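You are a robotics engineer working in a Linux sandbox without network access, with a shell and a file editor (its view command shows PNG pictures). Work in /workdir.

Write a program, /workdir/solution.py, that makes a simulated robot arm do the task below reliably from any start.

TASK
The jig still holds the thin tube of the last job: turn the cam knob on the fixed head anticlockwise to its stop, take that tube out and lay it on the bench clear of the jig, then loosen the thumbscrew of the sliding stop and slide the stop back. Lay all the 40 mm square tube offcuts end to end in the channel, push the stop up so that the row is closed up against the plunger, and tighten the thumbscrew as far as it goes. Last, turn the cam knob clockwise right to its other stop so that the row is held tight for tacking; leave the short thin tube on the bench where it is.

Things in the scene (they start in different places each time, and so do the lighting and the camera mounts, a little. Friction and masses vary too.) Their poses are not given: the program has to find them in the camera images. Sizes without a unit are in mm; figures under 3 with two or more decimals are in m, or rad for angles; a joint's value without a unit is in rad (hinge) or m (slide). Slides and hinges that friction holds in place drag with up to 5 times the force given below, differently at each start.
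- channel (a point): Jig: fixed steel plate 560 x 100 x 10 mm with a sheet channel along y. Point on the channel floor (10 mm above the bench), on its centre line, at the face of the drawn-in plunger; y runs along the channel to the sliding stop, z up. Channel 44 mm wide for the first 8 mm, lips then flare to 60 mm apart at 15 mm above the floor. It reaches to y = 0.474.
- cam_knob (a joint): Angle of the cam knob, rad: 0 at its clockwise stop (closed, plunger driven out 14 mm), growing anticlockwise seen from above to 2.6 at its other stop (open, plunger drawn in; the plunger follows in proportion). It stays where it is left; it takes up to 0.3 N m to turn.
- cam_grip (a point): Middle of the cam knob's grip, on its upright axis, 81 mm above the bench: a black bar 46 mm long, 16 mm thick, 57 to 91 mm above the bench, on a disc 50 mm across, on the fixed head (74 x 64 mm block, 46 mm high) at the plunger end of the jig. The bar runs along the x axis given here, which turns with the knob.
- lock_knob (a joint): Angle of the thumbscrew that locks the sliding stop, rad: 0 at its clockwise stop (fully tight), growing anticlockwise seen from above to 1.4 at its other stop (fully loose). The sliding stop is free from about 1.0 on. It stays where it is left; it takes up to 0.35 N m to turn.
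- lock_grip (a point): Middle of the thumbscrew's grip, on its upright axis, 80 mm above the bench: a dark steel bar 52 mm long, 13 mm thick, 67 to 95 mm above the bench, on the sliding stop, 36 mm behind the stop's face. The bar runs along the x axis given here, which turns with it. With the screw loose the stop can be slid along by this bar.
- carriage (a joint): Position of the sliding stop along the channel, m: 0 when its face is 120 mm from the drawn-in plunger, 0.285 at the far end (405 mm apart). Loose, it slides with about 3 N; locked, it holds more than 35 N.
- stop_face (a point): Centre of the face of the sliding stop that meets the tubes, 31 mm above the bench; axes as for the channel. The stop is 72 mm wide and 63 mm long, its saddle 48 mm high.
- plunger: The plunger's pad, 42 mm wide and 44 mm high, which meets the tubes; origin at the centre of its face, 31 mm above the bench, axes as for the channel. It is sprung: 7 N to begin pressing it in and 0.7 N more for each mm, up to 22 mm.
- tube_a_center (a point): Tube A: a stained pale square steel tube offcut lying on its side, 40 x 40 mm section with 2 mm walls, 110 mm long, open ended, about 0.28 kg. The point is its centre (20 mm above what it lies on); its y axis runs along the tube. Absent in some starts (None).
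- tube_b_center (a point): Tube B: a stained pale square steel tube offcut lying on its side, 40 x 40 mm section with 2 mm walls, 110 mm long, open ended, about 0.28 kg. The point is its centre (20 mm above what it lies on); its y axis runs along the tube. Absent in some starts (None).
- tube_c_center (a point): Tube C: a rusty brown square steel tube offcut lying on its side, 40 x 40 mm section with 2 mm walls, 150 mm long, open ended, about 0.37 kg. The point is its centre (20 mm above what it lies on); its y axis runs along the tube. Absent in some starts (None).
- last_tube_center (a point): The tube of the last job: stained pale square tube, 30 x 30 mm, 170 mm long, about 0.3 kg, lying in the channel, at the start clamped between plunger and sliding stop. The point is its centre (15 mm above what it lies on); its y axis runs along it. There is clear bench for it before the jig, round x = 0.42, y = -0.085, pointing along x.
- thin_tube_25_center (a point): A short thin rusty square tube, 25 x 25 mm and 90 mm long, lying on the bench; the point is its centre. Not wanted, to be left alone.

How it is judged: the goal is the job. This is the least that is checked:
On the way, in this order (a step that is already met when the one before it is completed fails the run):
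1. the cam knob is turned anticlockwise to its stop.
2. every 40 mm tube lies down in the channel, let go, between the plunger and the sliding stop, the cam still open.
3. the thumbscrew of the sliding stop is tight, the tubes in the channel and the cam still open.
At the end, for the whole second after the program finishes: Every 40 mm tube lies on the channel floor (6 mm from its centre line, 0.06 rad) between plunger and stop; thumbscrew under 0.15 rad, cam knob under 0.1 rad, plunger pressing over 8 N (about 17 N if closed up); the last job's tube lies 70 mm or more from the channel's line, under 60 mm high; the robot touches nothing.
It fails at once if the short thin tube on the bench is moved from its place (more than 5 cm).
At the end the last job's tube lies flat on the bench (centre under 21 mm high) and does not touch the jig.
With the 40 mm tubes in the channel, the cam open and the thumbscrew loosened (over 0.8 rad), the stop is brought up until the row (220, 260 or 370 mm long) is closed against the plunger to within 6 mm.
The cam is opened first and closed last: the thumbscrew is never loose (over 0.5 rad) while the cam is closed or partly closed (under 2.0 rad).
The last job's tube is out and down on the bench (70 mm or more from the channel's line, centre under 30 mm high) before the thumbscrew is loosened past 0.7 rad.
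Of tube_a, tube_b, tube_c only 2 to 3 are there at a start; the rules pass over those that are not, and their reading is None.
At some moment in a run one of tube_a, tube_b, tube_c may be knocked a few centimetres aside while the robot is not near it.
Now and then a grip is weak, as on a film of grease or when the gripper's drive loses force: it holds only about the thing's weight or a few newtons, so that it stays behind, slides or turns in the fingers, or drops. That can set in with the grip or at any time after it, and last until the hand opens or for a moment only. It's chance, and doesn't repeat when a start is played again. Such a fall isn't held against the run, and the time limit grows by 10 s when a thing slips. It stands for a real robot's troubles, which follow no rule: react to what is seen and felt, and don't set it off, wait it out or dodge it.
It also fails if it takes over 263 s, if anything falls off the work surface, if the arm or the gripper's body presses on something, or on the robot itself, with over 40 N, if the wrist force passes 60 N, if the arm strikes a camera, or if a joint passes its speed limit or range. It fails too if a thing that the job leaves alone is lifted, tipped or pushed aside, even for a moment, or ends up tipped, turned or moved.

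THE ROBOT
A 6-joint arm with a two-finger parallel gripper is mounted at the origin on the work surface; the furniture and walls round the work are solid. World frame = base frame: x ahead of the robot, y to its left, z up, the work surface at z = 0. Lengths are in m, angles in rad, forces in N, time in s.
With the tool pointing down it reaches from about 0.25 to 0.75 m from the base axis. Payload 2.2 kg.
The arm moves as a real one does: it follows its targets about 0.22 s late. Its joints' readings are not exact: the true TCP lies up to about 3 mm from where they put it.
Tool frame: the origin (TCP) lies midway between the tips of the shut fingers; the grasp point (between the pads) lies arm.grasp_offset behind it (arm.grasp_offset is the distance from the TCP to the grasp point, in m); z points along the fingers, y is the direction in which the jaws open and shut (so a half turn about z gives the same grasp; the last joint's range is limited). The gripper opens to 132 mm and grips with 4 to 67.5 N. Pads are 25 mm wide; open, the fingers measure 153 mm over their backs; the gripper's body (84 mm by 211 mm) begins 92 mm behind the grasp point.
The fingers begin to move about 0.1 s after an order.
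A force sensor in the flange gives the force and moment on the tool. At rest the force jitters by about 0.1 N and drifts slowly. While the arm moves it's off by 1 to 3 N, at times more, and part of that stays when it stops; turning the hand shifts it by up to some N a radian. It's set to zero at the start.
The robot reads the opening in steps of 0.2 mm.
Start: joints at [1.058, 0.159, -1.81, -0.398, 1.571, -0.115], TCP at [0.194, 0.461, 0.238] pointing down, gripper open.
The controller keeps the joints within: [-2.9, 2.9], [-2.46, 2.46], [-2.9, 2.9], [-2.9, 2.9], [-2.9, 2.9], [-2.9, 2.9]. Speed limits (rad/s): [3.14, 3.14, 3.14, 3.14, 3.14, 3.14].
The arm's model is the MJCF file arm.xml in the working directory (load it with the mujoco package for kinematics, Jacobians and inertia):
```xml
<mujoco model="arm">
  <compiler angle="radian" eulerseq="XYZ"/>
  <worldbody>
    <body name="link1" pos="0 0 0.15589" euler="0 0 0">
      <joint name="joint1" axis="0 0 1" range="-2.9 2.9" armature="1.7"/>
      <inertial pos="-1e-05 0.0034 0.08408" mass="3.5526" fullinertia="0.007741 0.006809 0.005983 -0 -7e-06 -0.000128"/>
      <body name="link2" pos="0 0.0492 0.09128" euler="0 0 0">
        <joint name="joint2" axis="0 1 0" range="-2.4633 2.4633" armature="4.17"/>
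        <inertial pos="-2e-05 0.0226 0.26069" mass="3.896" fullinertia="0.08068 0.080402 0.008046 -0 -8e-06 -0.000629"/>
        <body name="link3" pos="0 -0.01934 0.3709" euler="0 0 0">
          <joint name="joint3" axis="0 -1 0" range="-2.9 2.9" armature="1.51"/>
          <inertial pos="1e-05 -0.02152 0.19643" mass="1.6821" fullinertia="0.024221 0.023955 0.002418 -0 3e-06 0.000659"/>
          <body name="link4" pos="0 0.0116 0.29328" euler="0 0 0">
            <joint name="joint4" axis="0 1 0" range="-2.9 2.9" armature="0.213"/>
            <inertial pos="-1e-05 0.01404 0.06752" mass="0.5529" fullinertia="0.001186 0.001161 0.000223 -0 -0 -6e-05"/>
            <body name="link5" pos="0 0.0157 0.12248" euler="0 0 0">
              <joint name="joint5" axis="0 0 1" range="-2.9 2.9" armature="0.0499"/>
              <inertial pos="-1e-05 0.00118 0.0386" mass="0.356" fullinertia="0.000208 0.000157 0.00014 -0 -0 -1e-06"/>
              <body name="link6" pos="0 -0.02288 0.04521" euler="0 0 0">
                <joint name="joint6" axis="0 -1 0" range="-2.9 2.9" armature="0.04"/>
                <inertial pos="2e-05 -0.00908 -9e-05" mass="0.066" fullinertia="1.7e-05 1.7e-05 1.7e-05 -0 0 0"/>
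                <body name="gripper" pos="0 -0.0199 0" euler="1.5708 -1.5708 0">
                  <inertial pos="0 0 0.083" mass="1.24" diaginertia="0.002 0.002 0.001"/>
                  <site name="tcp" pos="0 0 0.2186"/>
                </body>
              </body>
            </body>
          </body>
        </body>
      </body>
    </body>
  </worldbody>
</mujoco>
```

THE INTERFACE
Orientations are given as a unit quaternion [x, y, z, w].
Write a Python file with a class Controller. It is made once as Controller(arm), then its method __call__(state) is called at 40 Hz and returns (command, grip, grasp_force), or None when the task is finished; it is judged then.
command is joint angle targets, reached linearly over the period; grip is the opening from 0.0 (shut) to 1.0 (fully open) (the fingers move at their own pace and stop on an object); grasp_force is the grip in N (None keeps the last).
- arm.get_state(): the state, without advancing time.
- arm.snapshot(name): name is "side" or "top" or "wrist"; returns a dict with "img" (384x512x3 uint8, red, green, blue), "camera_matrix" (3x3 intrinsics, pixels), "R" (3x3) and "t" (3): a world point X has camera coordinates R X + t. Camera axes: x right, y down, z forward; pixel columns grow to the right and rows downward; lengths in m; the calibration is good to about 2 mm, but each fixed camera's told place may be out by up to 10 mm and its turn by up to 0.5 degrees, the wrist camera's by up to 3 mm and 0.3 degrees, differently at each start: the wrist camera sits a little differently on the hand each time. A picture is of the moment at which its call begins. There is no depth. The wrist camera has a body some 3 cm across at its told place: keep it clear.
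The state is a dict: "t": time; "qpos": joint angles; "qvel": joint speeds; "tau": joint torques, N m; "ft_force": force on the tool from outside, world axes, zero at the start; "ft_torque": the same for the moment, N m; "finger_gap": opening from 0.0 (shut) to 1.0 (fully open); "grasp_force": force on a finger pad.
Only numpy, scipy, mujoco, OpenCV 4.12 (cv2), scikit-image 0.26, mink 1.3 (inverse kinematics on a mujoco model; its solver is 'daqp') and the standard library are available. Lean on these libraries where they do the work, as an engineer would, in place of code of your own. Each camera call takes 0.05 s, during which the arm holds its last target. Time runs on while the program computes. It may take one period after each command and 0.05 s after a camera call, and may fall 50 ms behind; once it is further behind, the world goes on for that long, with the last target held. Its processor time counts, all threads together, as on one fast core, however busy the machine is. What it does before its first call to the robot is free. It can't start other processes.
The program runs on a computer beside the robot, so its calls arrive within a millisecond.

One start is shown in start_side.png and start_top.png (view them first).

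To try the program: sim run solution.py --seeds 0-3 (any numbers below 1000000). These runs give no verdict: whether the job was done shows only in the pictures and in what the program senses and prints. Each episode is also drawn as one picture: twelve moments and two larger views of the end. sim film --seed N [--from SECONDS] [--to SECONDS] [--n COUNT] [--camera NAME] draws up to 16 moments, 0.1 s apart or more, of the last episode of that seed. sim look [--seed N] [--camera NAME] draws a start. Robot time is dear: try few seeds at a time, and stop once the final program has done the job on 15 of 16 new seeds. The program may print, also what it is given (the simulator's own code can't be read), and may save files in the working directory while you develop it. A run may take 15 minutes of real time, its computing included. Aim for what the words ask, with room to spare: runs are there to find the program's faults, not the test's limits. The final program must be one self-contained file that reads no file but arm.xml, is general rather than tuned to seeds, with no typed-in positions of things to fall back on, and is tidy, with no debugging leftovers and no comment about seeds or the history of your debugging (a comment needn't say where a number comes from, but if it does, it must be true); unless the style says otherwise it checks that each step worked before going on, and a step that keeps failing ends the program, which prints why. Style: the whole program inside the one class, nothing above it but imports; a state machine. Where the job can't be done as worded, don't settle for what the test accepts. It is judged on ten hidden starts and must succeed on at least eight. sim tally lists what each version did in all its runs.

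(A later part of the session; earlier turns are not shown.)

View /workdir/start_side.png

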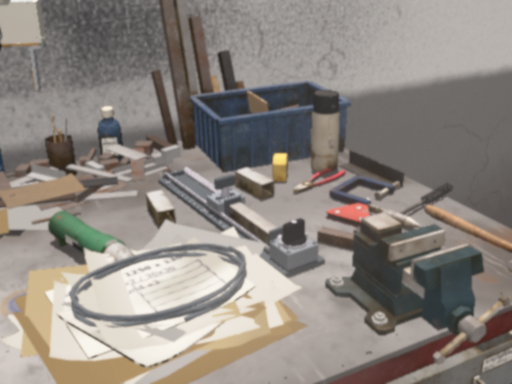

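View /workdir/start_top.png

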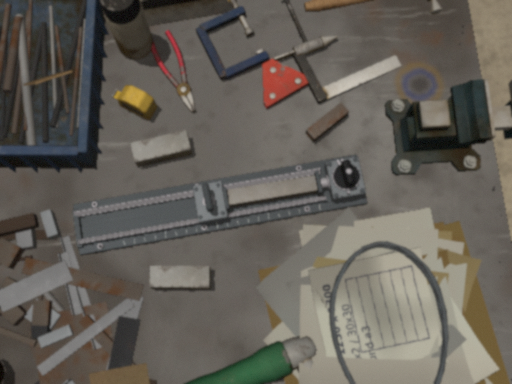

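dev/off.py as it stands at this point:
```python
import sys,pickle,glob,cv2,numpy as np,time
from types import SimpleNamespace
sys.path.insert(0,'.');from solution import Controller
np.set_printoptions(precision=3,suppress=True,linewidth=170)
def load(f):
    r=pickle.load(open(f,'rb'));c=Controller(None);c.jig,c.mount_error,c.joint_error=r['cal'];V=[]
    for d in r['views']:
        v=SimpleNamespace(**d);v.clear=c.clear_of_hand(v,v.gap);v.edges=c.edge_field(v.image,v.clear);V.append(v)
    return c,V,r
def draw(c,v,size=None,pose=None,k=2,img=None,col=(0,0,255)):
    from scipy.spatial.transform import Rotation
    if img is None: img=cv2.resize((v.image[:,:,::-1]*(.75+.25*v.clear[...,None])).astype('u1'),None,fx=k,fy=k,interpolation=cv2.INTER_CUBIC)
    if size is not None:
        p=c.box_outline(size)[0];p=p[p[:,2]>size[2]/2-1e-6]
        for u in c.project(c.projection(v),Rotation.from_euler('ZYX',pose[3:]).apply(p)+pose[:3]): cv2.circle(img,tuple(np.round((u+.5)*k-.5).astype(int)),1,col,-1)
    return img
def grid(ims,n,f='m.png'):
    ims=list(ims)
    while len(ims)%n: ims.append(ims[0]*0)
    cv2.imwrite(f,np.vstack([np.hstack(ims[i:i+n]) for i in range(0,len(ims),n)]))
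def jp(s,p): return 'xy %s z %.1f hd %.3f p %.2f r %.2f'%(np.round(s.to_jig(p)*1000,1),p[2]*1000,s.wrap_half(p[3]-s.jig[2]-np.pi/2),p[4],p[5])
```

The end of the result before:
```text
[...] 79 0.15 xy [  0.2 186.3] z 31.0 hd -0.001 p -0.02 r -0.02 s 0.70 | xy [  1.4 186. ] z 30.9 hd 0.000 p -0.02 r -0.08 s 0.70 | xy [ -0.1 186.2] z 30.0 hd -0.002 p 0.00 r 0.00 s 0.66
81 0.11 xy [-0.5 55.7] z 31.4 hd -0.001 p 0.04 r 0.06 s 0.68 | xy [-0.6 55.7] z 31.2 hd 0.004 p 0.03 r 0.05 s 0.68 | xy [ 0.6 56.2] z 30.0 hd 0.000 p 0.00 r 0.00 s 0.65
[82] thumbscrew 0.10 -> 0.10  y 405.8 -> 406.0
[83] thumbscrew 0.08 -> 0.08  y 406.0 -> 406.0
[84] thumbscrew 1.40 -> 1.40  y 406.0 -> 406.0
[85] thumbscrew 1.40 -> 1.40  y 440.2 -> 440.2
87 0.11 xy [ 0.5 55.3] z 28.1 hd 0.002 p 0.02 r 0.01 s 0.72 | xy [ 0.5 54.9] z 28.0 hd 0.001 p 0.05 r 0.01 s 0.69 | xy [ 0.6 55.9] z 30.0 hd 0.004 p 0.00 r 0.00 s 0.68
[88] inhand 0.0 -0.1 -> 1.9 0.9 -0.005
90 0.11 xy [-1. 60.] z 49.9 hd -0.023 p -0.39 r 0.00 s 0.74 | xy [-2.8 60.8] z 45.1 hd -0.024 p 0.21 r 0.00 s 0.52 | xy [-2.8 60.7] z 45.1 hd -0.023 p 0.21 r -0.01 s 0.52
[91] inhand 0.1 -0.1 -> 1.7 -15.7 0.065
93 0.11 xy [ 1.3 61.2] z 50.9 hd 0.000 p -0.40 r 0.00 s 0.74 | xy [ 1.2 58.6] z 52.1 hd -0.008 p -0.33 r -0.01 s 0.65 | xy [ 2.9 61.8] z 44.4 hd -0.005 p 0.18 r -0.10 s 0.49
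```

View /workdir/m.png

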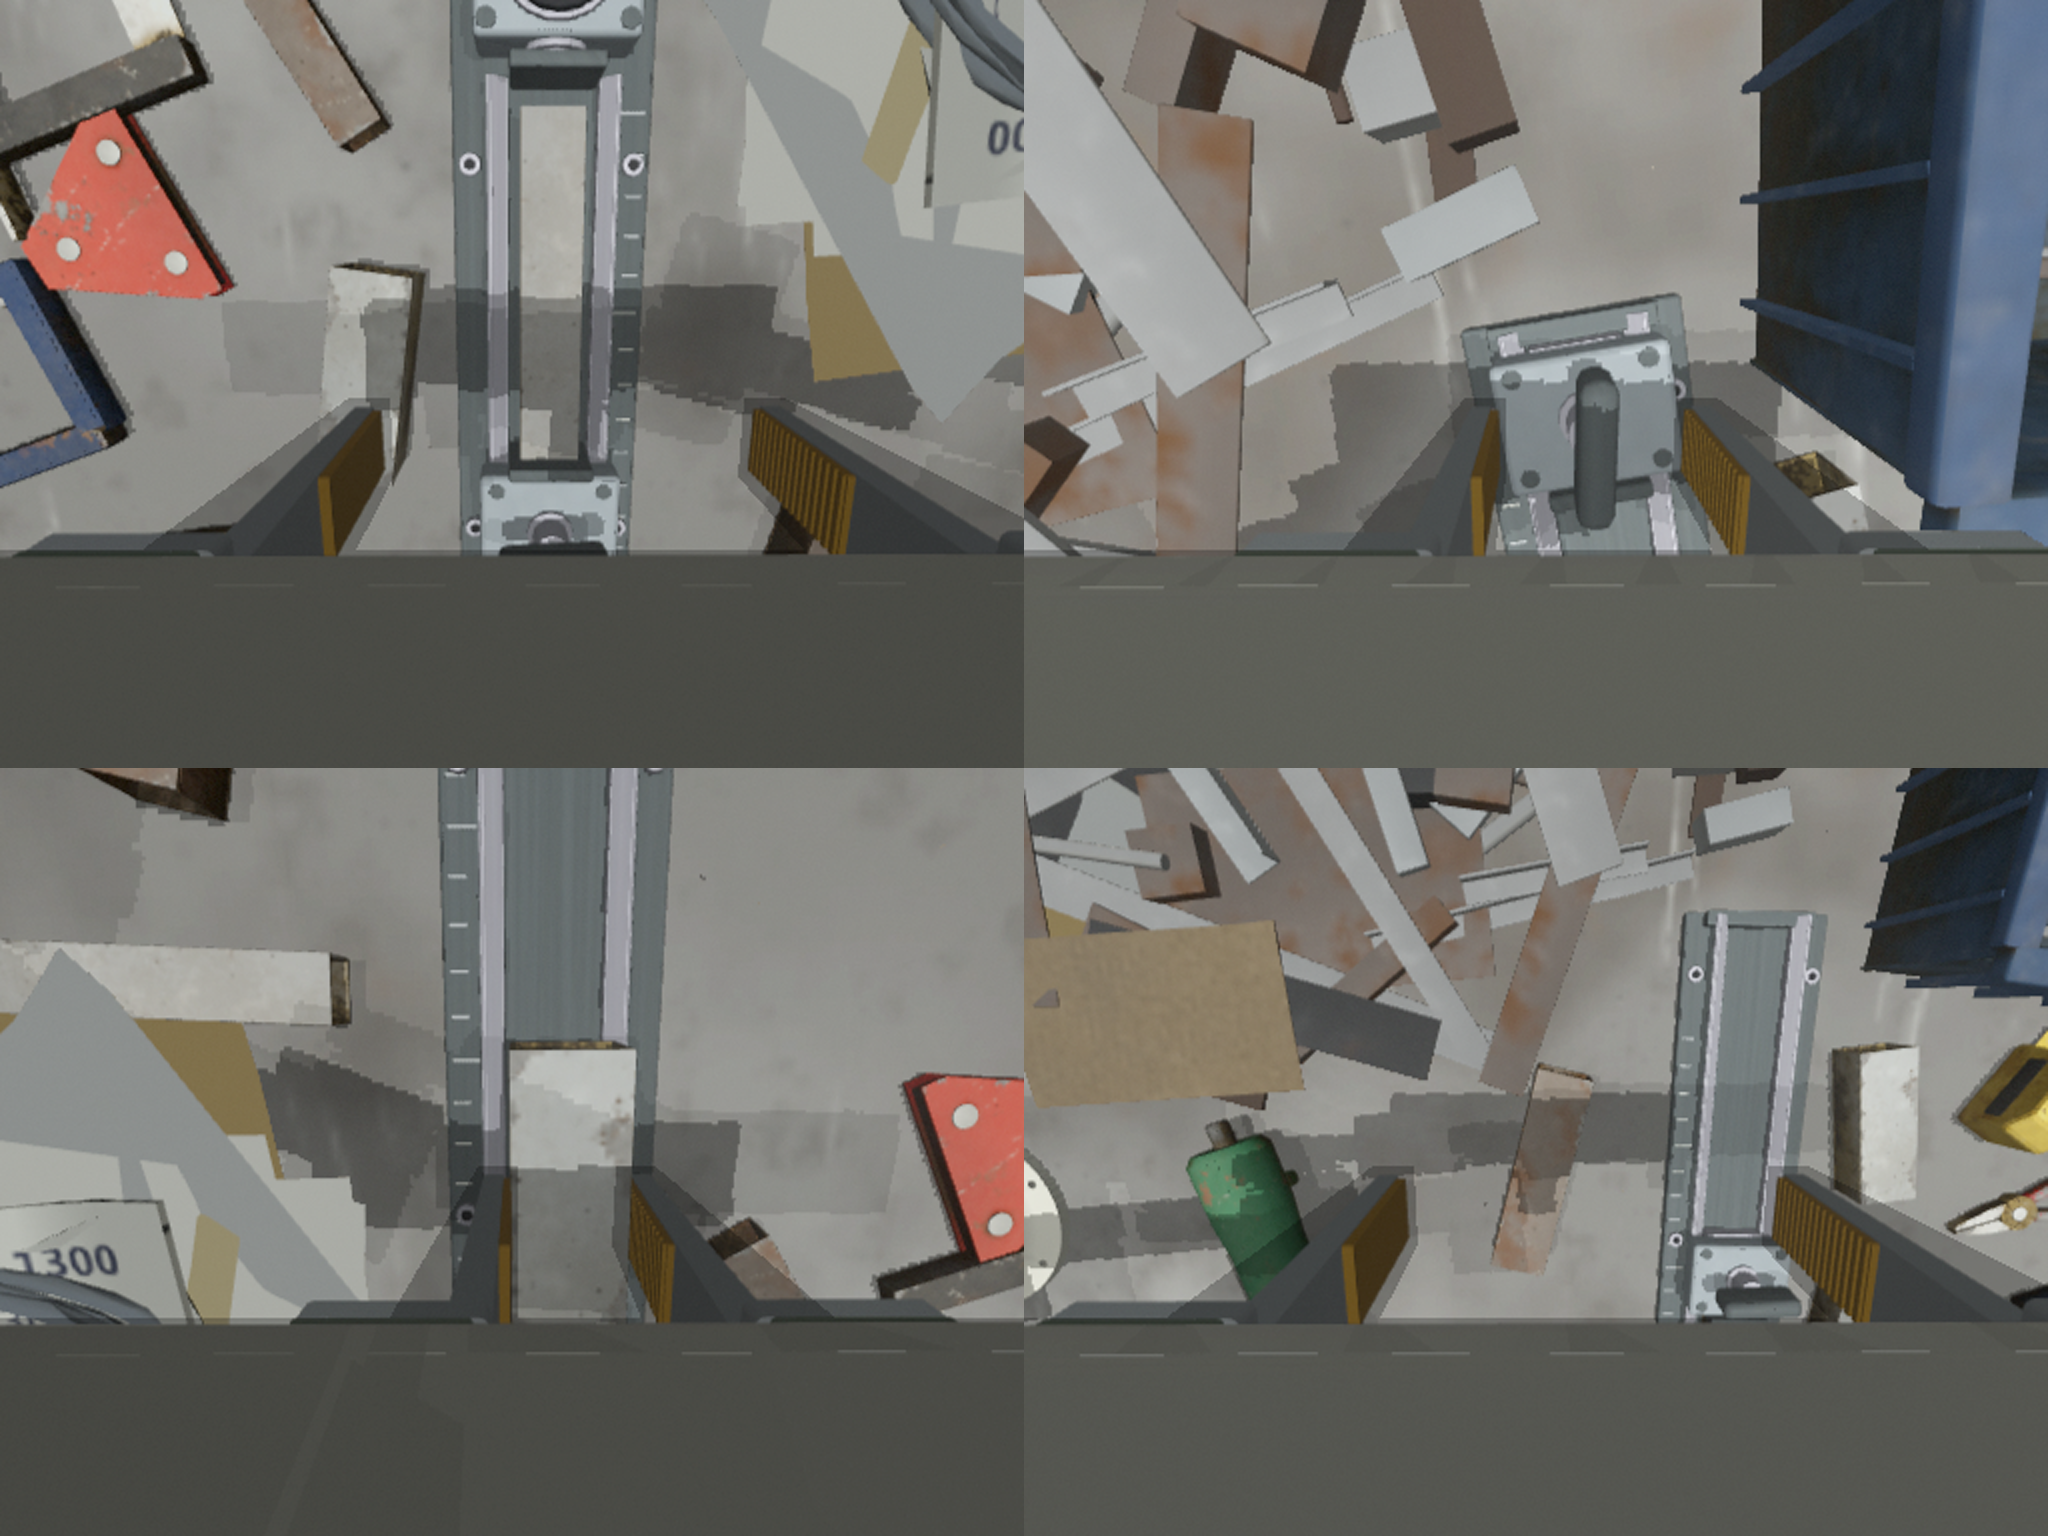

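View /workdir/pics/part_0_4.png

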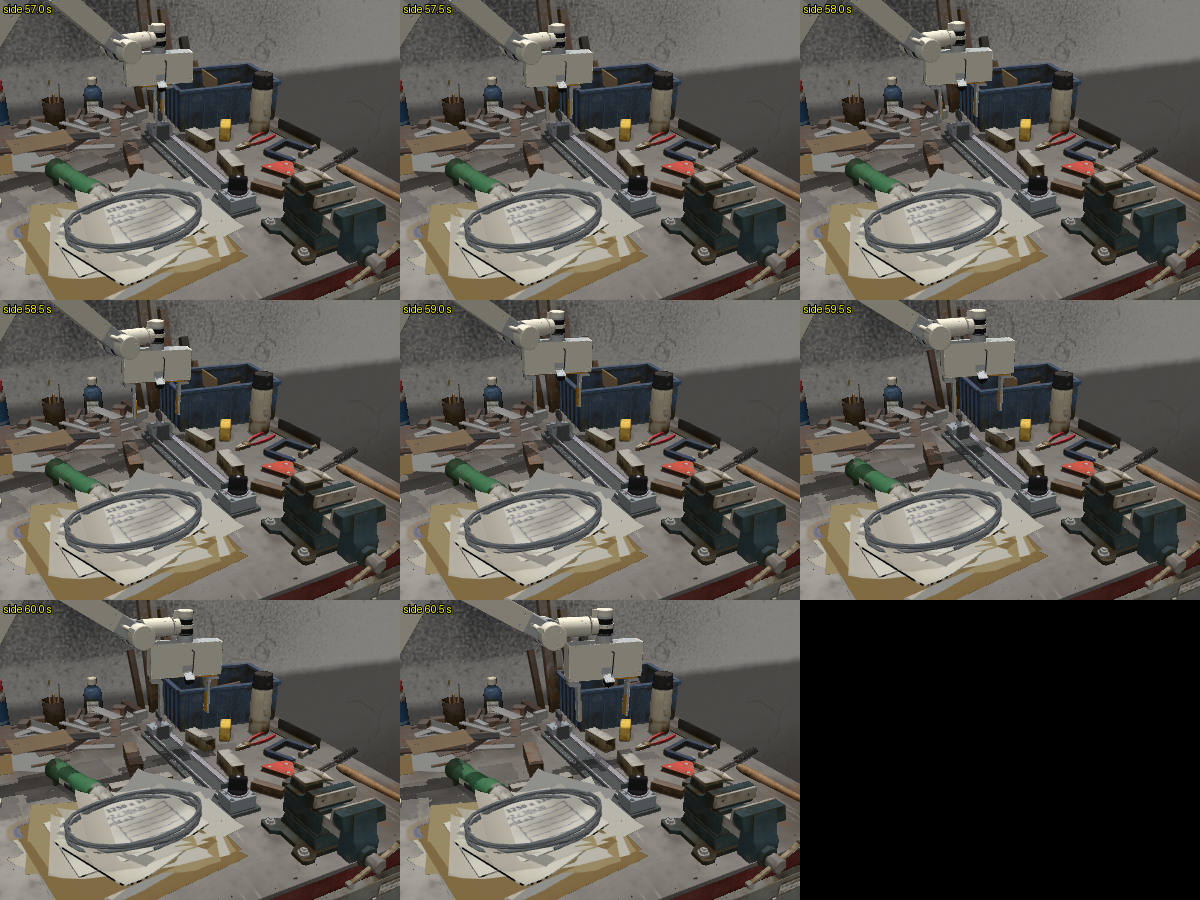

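```bash
cd /workdir; sim film --seed 0 --from 186 --to 189.9 --n 12 --camera wrist; python3 - <<'E'
import sys;sys.path.insert(0,'dev')
from off import *
c,V,r=load('data/r_97304.pkl');ims=[]
for z in (0.0,0.13,0.15,0.17):
  row=[]
  for i in (1,3,18):
    im=c.rectify(V[i].image,c.projection(V[i]),np.array([.56,.1]),.0006,(400,400),z)[:,:,::-1].copy()
    for k in range(0,13):
        cv2.line(im,(int(k*.02/.0006),0),(int(k*.02/.0006),400),(0,255,255) if k%5==2 else (0,90,90));cv2.line(im,(0,int(k*.02/.0006)),(400,int(k*.02/.0006)),(0,255,255) if k%5==0 else (0,90,90))
    cv2.putText(im,'z%.2f v%d'%(z,i),(5,15),0,.5,(0,0,255));ims.append(im)
grid(ims,3)
L=[l for l in r['log'] if 57.7<l['t']<59.8]
for l in L[::4]: print(l['t'],l['hand'],l['force'],l['finger_gap'])
E
```

View /workdir/m.png

```text
picture: /workdir/pics/part_1_0.png
57.725 [0.588 0.223 0.071 1.441] [-0.62   0.442  0.001] 0.49959202175883954
57.825 [0.588 0.223 0.071 1.441] [ 0.011 -0.019 -0.719] 0.49959202175883954
57.925 [0.589 0.223 0.074 1.441] [ 0.851 -1.082 -0.083] 0.6318827440314294
58.025 [0.587 0.222 0.078 1.441] [-0.425  0.101 -1.   ] 0.835766092475068
58.125 [0.581 0.222 0.083 1.443] [-14.215   3.384 -10.975] 0.9758386219401631
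58.225 [0.579 0.222 0.084 1.443] [-23.194   3.882  -4.534] 0.9960713206406768
58.325 [0.58  0.222 0.083 1.443] [1.583 0.413 0.464] 0.997627682079178
58.425 [0.58  0.222 0.083 1.443] [3.113 0.954 0.55 ] 0.997627682079178
58.525 [0.58  0.222 0.083 1.443] [11.689  3.454 -8.592] 0.997627682079178
58.625 [0.58  0.221 0.088 1.442] [20.374 -2.682 -2.29 ] 0.9991840435176791
58.725 [0.58  0.222 0.097 1.442] [21.094 -2.532 -2.107] 0.9991840435176791
58.825 [0.581 0.222 0.105 1.442] [20.551 -2.574 -1.706] 0.9991840435176791
58.925 [0.581 0.221 0.109 1.445] [19.52   0.872 -2.261] 0.9991840435176791
59.025 [0.581 0.218 0.111 1.452] [12.324  9.166 -3.63 ] 0.9991840435176791
59.125 [0.58  0.213 0.112 1.464] [ 0.277 21.974 -5.712] 0.997627682079178
59.225 [0.589 0.192 0.117 1.459] [23.488 -2.361 -1.735] 0.9991840435176791
59.325 [0.597 0.167 0.122 1.454] [24.064 -3.37   1.296] 0.9991840435176791
59.425 [0.604 0.141 0.125 1.454] [23.824 -1.5    0.93 ] 1.00074040495618
59.525 [0.61  0.115 0.128 1.456] [26.    -1.809  1.619] 1.00074040495618
59.625 [0.617 0.087 0.132 1.459] [28.719 -0.913  1.834] 1.00074040495618
59.725 [0.621 0.073 0.135 1.452] [25.999 -3.753  2.527] 1.00074040495618
```

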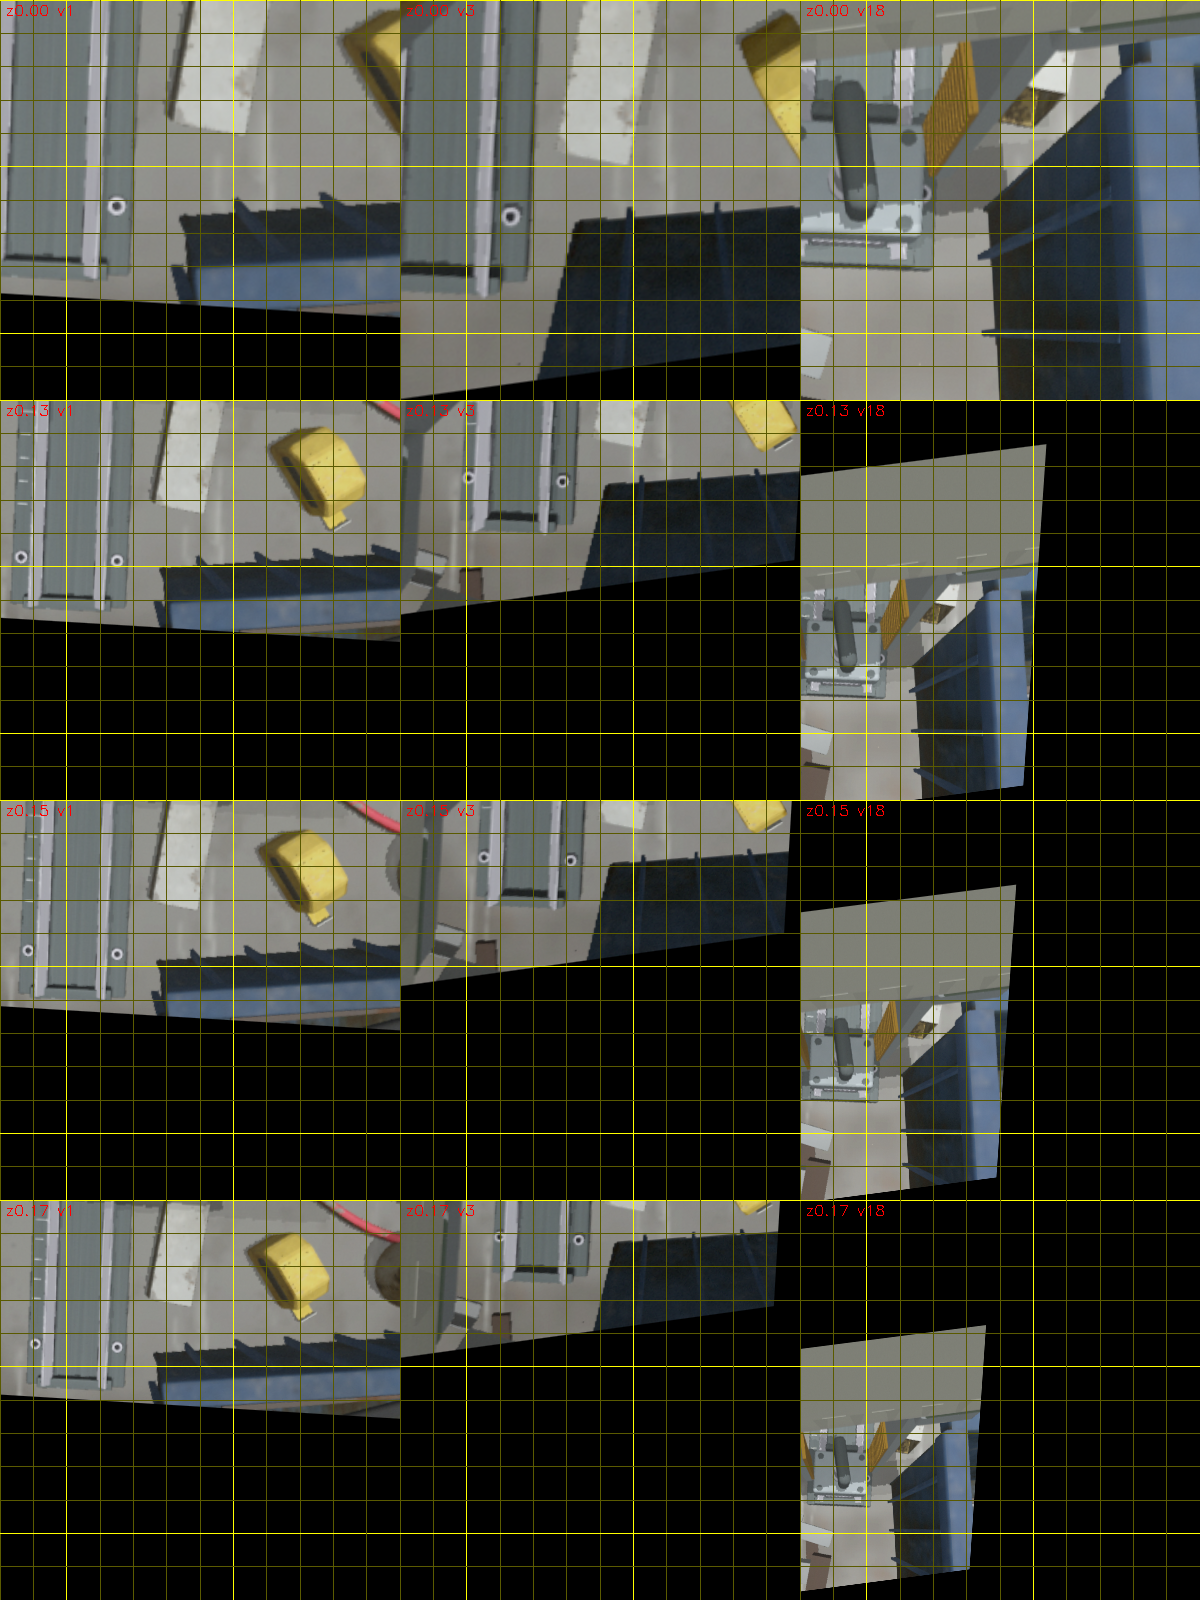

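View /workdir/pics/part_1_0.png

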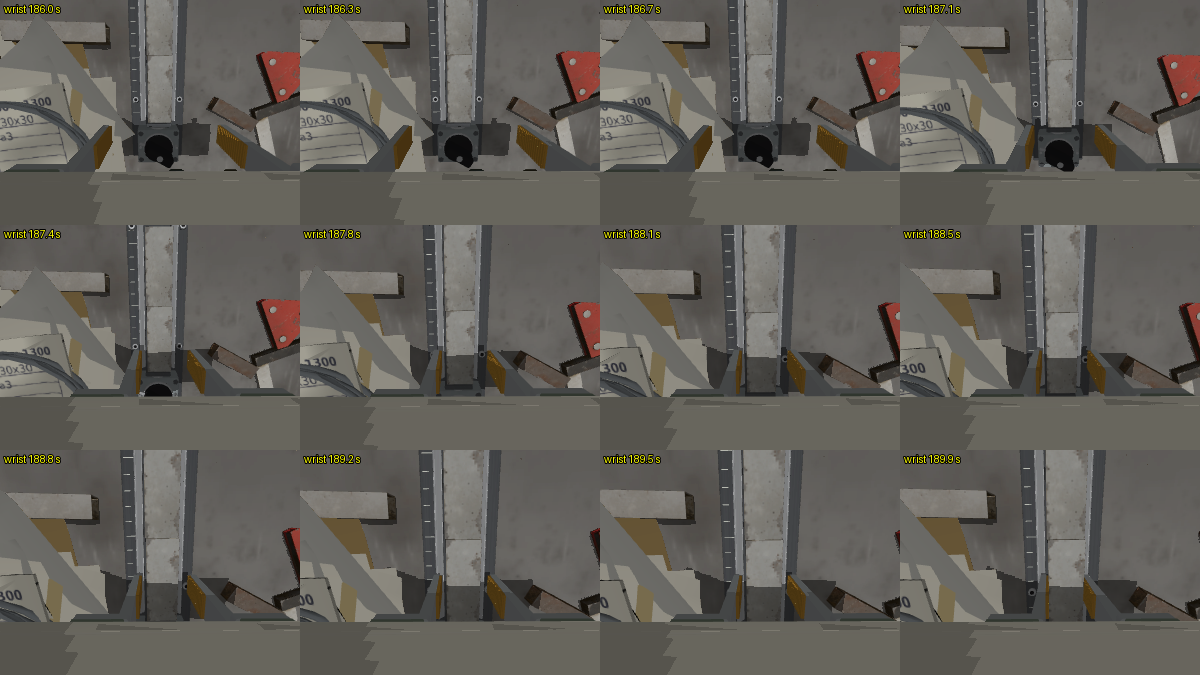

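```bash
cd /workdir; python3 - <<'E'
import sys;sys.path.insert(0,'dev')
from off import *
c,V,r=load('data/r_97304.pkl');ims=[]
for i,y,a in ((16,.2186,.14),(45,.4057,0),(52,.4057,0),(44,.4055,1.4)):
    ims.append(draw(c,V[i],c.lock.size,np.r_[c.from_jig(0,y),c.lock.z,c.jig[2]+a,0,0],k=4)[650:1150,900:1400])
grid(ims,4)
for a,b in ((129.5,133.5),(21,27.5)):
  for l in [l for l in r['log'] if a<l['t']<b][::5]: print('%.2f'%l['t'],c.to_jig(l['hand'])*1e3,'%.1f %.3f'%(l['hand'][2]*1e3,l['hand'][3]-c.jig[2]),(l['pose']-l['hand'])*1e3,l['force'],'%.2f %.1f %.0f'%(l['ft_torque'][2],l['finger_gap']*132,l['grasp_force']))
E
```

View /workdir/m.png

```text
129.54 [ -0.414 405.159] 72.3 1.400 [ 0.407  0.195 -0.315 -0.212] [ 0.027 -0.073 -0.482] 0.00 65.9 0
129.67 [ -0.313 405.219] 72.4 1.400 [ 0.299  0.33  -0.406 -0.112] [-0.05   0.531 -0.38 ] 0.01 65.9 0
129.79 [ -0.32  405.395] 72.1 1.400 [ 0.314  0.155 -0.054 -0.105] [-0.098  0.131 -0.001] 0.00 65.9 0
129.92 [ -0.457 405.434] 71.6 1.400 [ 0.453  0.121  0.377 -0.068] [-0.292  0.057 -0.041] 0.01 54.6 0
130.04 [ -0.471 405.449] 71.6 1.400 [ 0.467  0.107  0.409 -0.037] [-0.067 -0.081 -0.274] 0.01 21.6 0
130.17 [ -0.074 405.375] 71.6 1.400 [0.067 0.165 0.364 0.271] [ 0.987  0.251 -1.315] -0.10 12.9 30
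130.29 [ -0.076 405.379] 71.6 1.399 [  0.07    0.161   0.366 -29.128] [ 1.492  0.007 -1.495] -0.03 12.9 30
130.42 [ -0.078 405.388] 71.6 1.385 [  0.072   0.152   0.362 -95.337] [ 0.754 -0.005 -1.707] 0.19 12.9 30
130.54 [ -0.117 405.402] 71.6 1.338 [   0.111    0.14     0.375 -169.381] [-0.83  -0.775 -0.319] 0.20 12.9 30
130.67 [ -0.202 405.44 ] 71.6 1.253 [   0.182    0.105    0.411 -209.397] [-5.899 -0.837  3.442] 0.21 12.9 30
130.79 [ -0.306 405.545] 71.6 1.145 [   0.126    0.004    0.482 -225.966] [-10.933  -2.691   6.259] 0.22 12.9 31
130.92 [ -0.412 405.67 ] 71.5 1.026 [  -0.056   -0.123    0.651 -232.259] [-14.43   -4.987  10.243] 0.22 12.9 31
131.04 [ -0.532 405.885] 71.5 0.904 [  -0.326   -0.34     0.88  -234.729] [-18.436  -4.115  10.594] 0.23 12.9 31
131.17 [ -0.621 406.065] 71.5 0.780 [  -0.741   -0.545    1.142 -235.782] [-21.476  -5.397  13.384] 0.25 12.9 32
131.29 [ -0.732 406.234] 71.5 0.655 [  -1.187   -0.779    1.496 -236.271] [-21.902  -5.902  15.948] 0.25 12.9 33
131.42 [ -0.852 406.409] 71.5 0.531 [  -1.67    -0.99     1.928 -226.303] [-22.303  -5.203  18.436] 0.26 12.9 33
131.54 [ -1.05  406.546] 71.5 0.411 [  -1.945   -1.127    2.216 -190.557] [-14.854  -1.865  11.643] 0.26 12.9 34
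131.67 [ -1.209 406.665] 71.6 0.309 [  -1.967   -1.24     2.25  -148.889] [-6.588 -0.262  5.057] 0.27 12.9 34
131.79 [ -1.291 406.774] 71.6 0.228 [  -1.895   -1.345    2.211 -112.233] [-3.229  0.993  2.381] 0.27 12.9 34
131.92 [ -1.333 406.869] 71.7 0.167 [ -1.848  -1.438   2.197 -83.301] [-2.221  2.078  1.353] 0.28 12.9 34
132.04 [ -1.352 406.939] 71.7 0.122 [ -1.826  -1.507   2.192 -61.499] [-1.855  1.395  0.531] 0.28 12.9 34
132.17 [ -1.498 406.952] 71.8 0.089 [ -1.65   -1.5     2.031 -46.976] [ 7.211  5.45  -9.882] 0.28 12.9 34
132.29 [ -1.514 406.984] 71.8 0.064 [ -1.469  -1.489   1.821 -40.804] [  9.431   5.646 -11.159] 0.28 12.9 34
132.42 [ -1.524 407.02 ] 71.8 0.043 [ -1.3    -1.474   1.593 -38.44 ] [  9.225   5.501 -11.248] 0.28 12.9 34
132.54 [ -1.515 407.041] 71.8 0.023 [ -1.151  -1.446   1.366 -37.588] [  9.138   5.908 -11.085] 0.28 12.9 34
132.67 [ -1.523 407.071] 71.8 0.004 [ -0.98   -1.419   1.145 -37.281] [  9.4     5.704 -11.29 ] 0.29 12.9 34
132.79 [ -1.504 407.093] 71.8 -0.013 [-0.889 -1.405  0.969  0.   ] [  8.885   5.545 -11.383] 0.76 12.7 49
132.92 [ -1.507 406.862] 71.9 -0.023 [-0.895 -1.174  0.856  9.906] [-1.844  0.187 -0.17 ] -0.06 15.0 0
133.04 [ -1.508 406.864] 71.9 -0.021 [ 1.561 -1.264  0.146  7.255] [-0.694 -0.191 -0.447] -0.04 43.6 0
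133.17 [ -1.458 406.866] 72.0 -0.016 [ 1.511 -1.268 -0.007  2.339] [-1.004 -0.303 -0.907] -0.05 64.1 0
133.29 [ -1.453 406.856] 72.0 -0.013 [ 1.506 -1.258 -0.014 -0.259] [-0.763 -0.274 -0.476] -0.04 65.9 0
133.42 [ -1.487 406.847] 72.0 -0.012 [ 1.54  -1.248 -0.003 -1.462] [-0.573 -0.128  0.314] -0.04 65.9 0
21.02 [ -0.674 -45.069] 67.4 1.534 [  0.68   -0.286   0.599 -69.708] [-0.662 -0.156 -0.033] 0.01 65.9 0
21.14 [ -0.728 -45.171] 67.4 1.499 [   0.729   -0.171    0.599 -129.291] [-0.683  0.08   0.592] 0.00 65.9 0
21.27 [ -0.74  -45.191] 67.4 1.434 [   0.74    -0.134    0.598 -188.548] [-1.096  0.591  0.552] 0.01 65.9 0
21.39 [ -0.743 -45.19 ] 67.4 1.337 [   0.743   -0.116    0.601 -242.695] [-0.568 -0.012  0.606] 0.00 65.9 0
21.52 [ -0.746 -45.198] 67.4 1.210 [   0.745   -0.086    0.597 -290.006] [-1.184  0.281  0.64 ] 0.01 65.9 0
21.64 [ -0.743 -45.191] 67.4 1.059 [   0.742   -0.068    0.6   -329.902] [-0.473 -0.289 -0.184] -0.00 65.9 0
21.77 [ -0.744 -45.193] 67.4 0.885 [   0.741   -0.041    0.598 -362.135] [-0.261  0.14  -0.025] 0.00 65.9 0
21.89 [ -0.745 -45.192] 67.4 0.694 [   0.743   -0.014    0.601 -386.653] [-0.94   0.184 -0.315] -0.01 65.9 0
22.02 [ -0.745 -45.195] 67.4 0.489 [   0.741    0.018    0.601 -403.41 ] [0.314 1.524 0.904] -0.02 65.9 0
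22.14 [ -0.745 -45.192] 67.4 0.275 [   0.741    0.043    0.603 -412.421] [-0.374 -0.388 -0.184] -0.03 65.9 0
22.27 [ -0.744 -45.191] 67.4 0.056 [   0.739    0.07     0.602 -413.688] [ 0.676 -0.203 -1.197] -0.04 65.9 0
22.39 [ -0.741 -45.197] 67.4 -0.165 [   0.735    0.103    0.596 -407.18 ] [1.522 0.006 0.691] -0.06 65.9 0
22.52 [ -0.742 -45.198] 67.4 -0.382 [   0.735    0.13     0.599 -392.918] [ 0.294  0.458 -0.614] -0.07 65.9 0
22.64 [ -0.741 -45.198] 67.4 -0.593 [   0.734    0.154    0.6   -370.899] [-0.31   0.114  0.297] -0.08 65.9 0
22.77 [ -0.741 -45.197] 67.4 -0.792 [   0.733    0.174    0.597 -341.12 ] [-1.977  0.12   1.803] -0.09 65.9 0
22.89 [ -0.739 -45.202] 67.4 -0.976 [   0.731    0.198    0.59  -303.59 ] [-0.562 -1.502  0.443] -0.10 65.9 0
23.02 [ -0.74 -45.2 ] 67.4 -1.140 [   0.731    0.211    0.591 -258.307] [-1.177  1.002  0.285] -0.10 65.9 0
23.14 [ -0.746 -45.2  ] 67.4 -1.281 [   0.737    0.222    0.598 -205.265] [-0.518  0.174 -0.356] -0.10 65.9 0
23.27 [ -0.737 -45.2  ] 67.4 -1.394 [   0.728    0.228    0.586 -144.477] [-0.351  0.135  0.685] -0.11 65.9 0
23.39 [ -0.741 -45.199] 67.4 -1.475 [  0.733   0.229   0.597 -76.789] [-0.537 -0.524 -0.104] -0.10 65.9 0
23.52 [ -0.742 -45.204] 67.4 -1.521 [  0.733   0.234   0.597 -30.605] [-0.584 -0.125  0.179] -0.11 65.9 0
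23.64 [ -0.742 -45.202] 67.4 -1.541 [  0.733   0.232   0.595 -10.598] [-0.726 -0.065 -0.349] -0.11 65.9 0
23.77 [ -0.742 -45.195] 67.4 -1.549 [ 0.733  0.226  0.599 -3.056] [-0.836 -0.195  0.218] -0.11 65.9 0
23.89 [ -0.796 -45.289] 67.4 -1.551 [ 0.784  0.322  0.595 -0.369] [-1.205 -0.064  0.272] -0.10 65.9 0
24.02 [ -0.797 -45.292] 67.4 -1.552 [0.784 0.324 0.597 0.532] [-0.932 -0.179  0.205] -0.10 65.9 0
24.14 [ -0.799 -45.287] 67.4 -1.552 [0.787 0.319 0.601 0.82 ] [-1.106 -0.067  0.287] -0.10 65.9 0
24.27 [ -0.795 -45.284] 67.4 -1.553 [0.783 0.317 0.596 0.909] [ 0.257 -0.314 -0.136] -0.10 65.9 0
24.39 [ -0.796 -45.284] 67.4 -1.553 [0.784 0.316 0.598 0.921] [ 0.24  -0.259 -0.19 ] -0.10 59.8 0
24.52 [ -0.583 -45.416] 67.6 -1.553 [0.565 0.439 0.442 0.93 ] [ 0.487  0.232 -0.35 ] -0.10 28.6 0
24.64 [ -0.035 -45.249] 67.7 -1.553 [0.025 0.25  0.317 1.169] [ 6.743  1.489 -8.913] -0.11 15.8 30
24.77 [ -0.037 -45.244] 67.7 -1.553 [ 0.104  0.246  0.197 21.173] [ 7.203  1.288 -8.971] -0.11 15.8 30
24.89 [ -0.036 -45.253] 67.7 -1.546 [ 0.2    0.255  0.04  84.747] [ 6.995  1.382 -9.22 ] -0.27 15.8 30
25.02 [ -0.023 -45.253] 67.7 -1.507 [  0.293   0.254  -0.142 161.636] [ 7.739 -0.421 -9.348] -0.28 15.8 30
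25.14 [ -0.01  -45.249] 67.7 -1.429 [  0.427   0.249  -0.331 208.552] [ 8.836  1.227 -9.908] -0.27 15.8 30
25.27 [  0.018 -45.242] 67.7 -1.324 [  0.581   0.241  -0.55  228.298] [ 10.95    1.402 -11.736] -0.28 15.8 30
25.39 [  0.044 -45.234] 67.7 -1.206 [  0.782   0.232  -0.798 235.827] [ 11.473   0.92  -12.262] -0.28 15.8 30
25.52 [  0.076 -45.224] 67.7 -1.084 [  1.005   0.22   -1.092 230.349] [ 12.751  -0.999 -13.725] -0.28 15.8 30
25.64 [  0.139 -45.219] 67.7 -0.965 [  1.21    0.213  -1.422 196.781] [ 11.842   1.248 -14.98 ] -0.27 15.8 30
25.77 [  0.176 -45.2  ] 67.7 -0.861 [  1.393   0.193  -1.774 155.417] [ 10.564   0.829 -14.618] -0.27 15.8 30
25.89 [  0.292 -45.24 ] 67.7 -0.779 [  1.354   0.233  -1.876 118.342] [ 4.963  4.429 -6.551] -0.25 15.8 30
26.02 [  0.345 -45.215] 67.6 -0.716 [ 1.302  0.221 -1.908 88.64 ] [ 0.813  4.429 -4.564] -0.24 15.8 30
26.14 [  0.374 -45.213] 67.6 -0.670 [ 1.274  0.247 -1.913 66.266] [ 0.584  5.858 -3.955] -0.24 15.8 30
26.27 [  0.388 -45.203] 67.6 -0.636 [ 1.26   0.276 -1.914 51.435] [ 0.142  5.067 -3.898] -0.23 15.8 30
26.39 [  0.393 -45.191] 67.6 -0.611 [ 1.255  0.313 -1.919 44.842] [-0.468  5.443 -4.276] -0.23 15.8 30
26.52 [  0.396 -45.188] 67.6 -0.590 [ 1.253  0.352 -1.917 42.326] [-0.575  5.12  -3.996] -0.23 15.8 30
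26.64 [  0.407 -45.184] 67.6 -0.570 [ 1.242  0.392 -1.926 41.441] [ 0.128  5.308 -3.831] -0.23 15.8 30
26.77 [  0.4   -45.185] 67.6 -0.551 [ 1.248  0.443 -1.926 41.184] [ 0.922  5.548 -4.388] -0.23 15.8 30
26.89 [  0.418 -45.177] 67.6 -0.533 [ 1.232  0.493 -1.936 41.961] [ 0.479  6.434 -3.979] -0.56 16.0 32
27.02 [  0.416 -45.183] 67.6 -0.524 [ 1.233  0.499 -1.931 -6.707] [ 1.403  5.789 -4.625] -1.12 16.0 43
27.14 [  1.366 -46.43 ] 69.0 -0.524 [ 0.232  1.705 -3.27  -6.497] [-0.269 -0.222 -0.189] -0.08 39.9 0
27.27 [  1.469 -46.463] 68.4 -0.529 [-1.528  1.402 -0.41  -1.62 ] [ 0.561 -0.508 -0.133] -0.07 63.5 0
27.39 [  1.511 -46.418] 68.4 -0.530 [-1.568  1.355 -0.445 -0.132] [ 0.703 -0.059  0.119] -0.07 65.7 0
```

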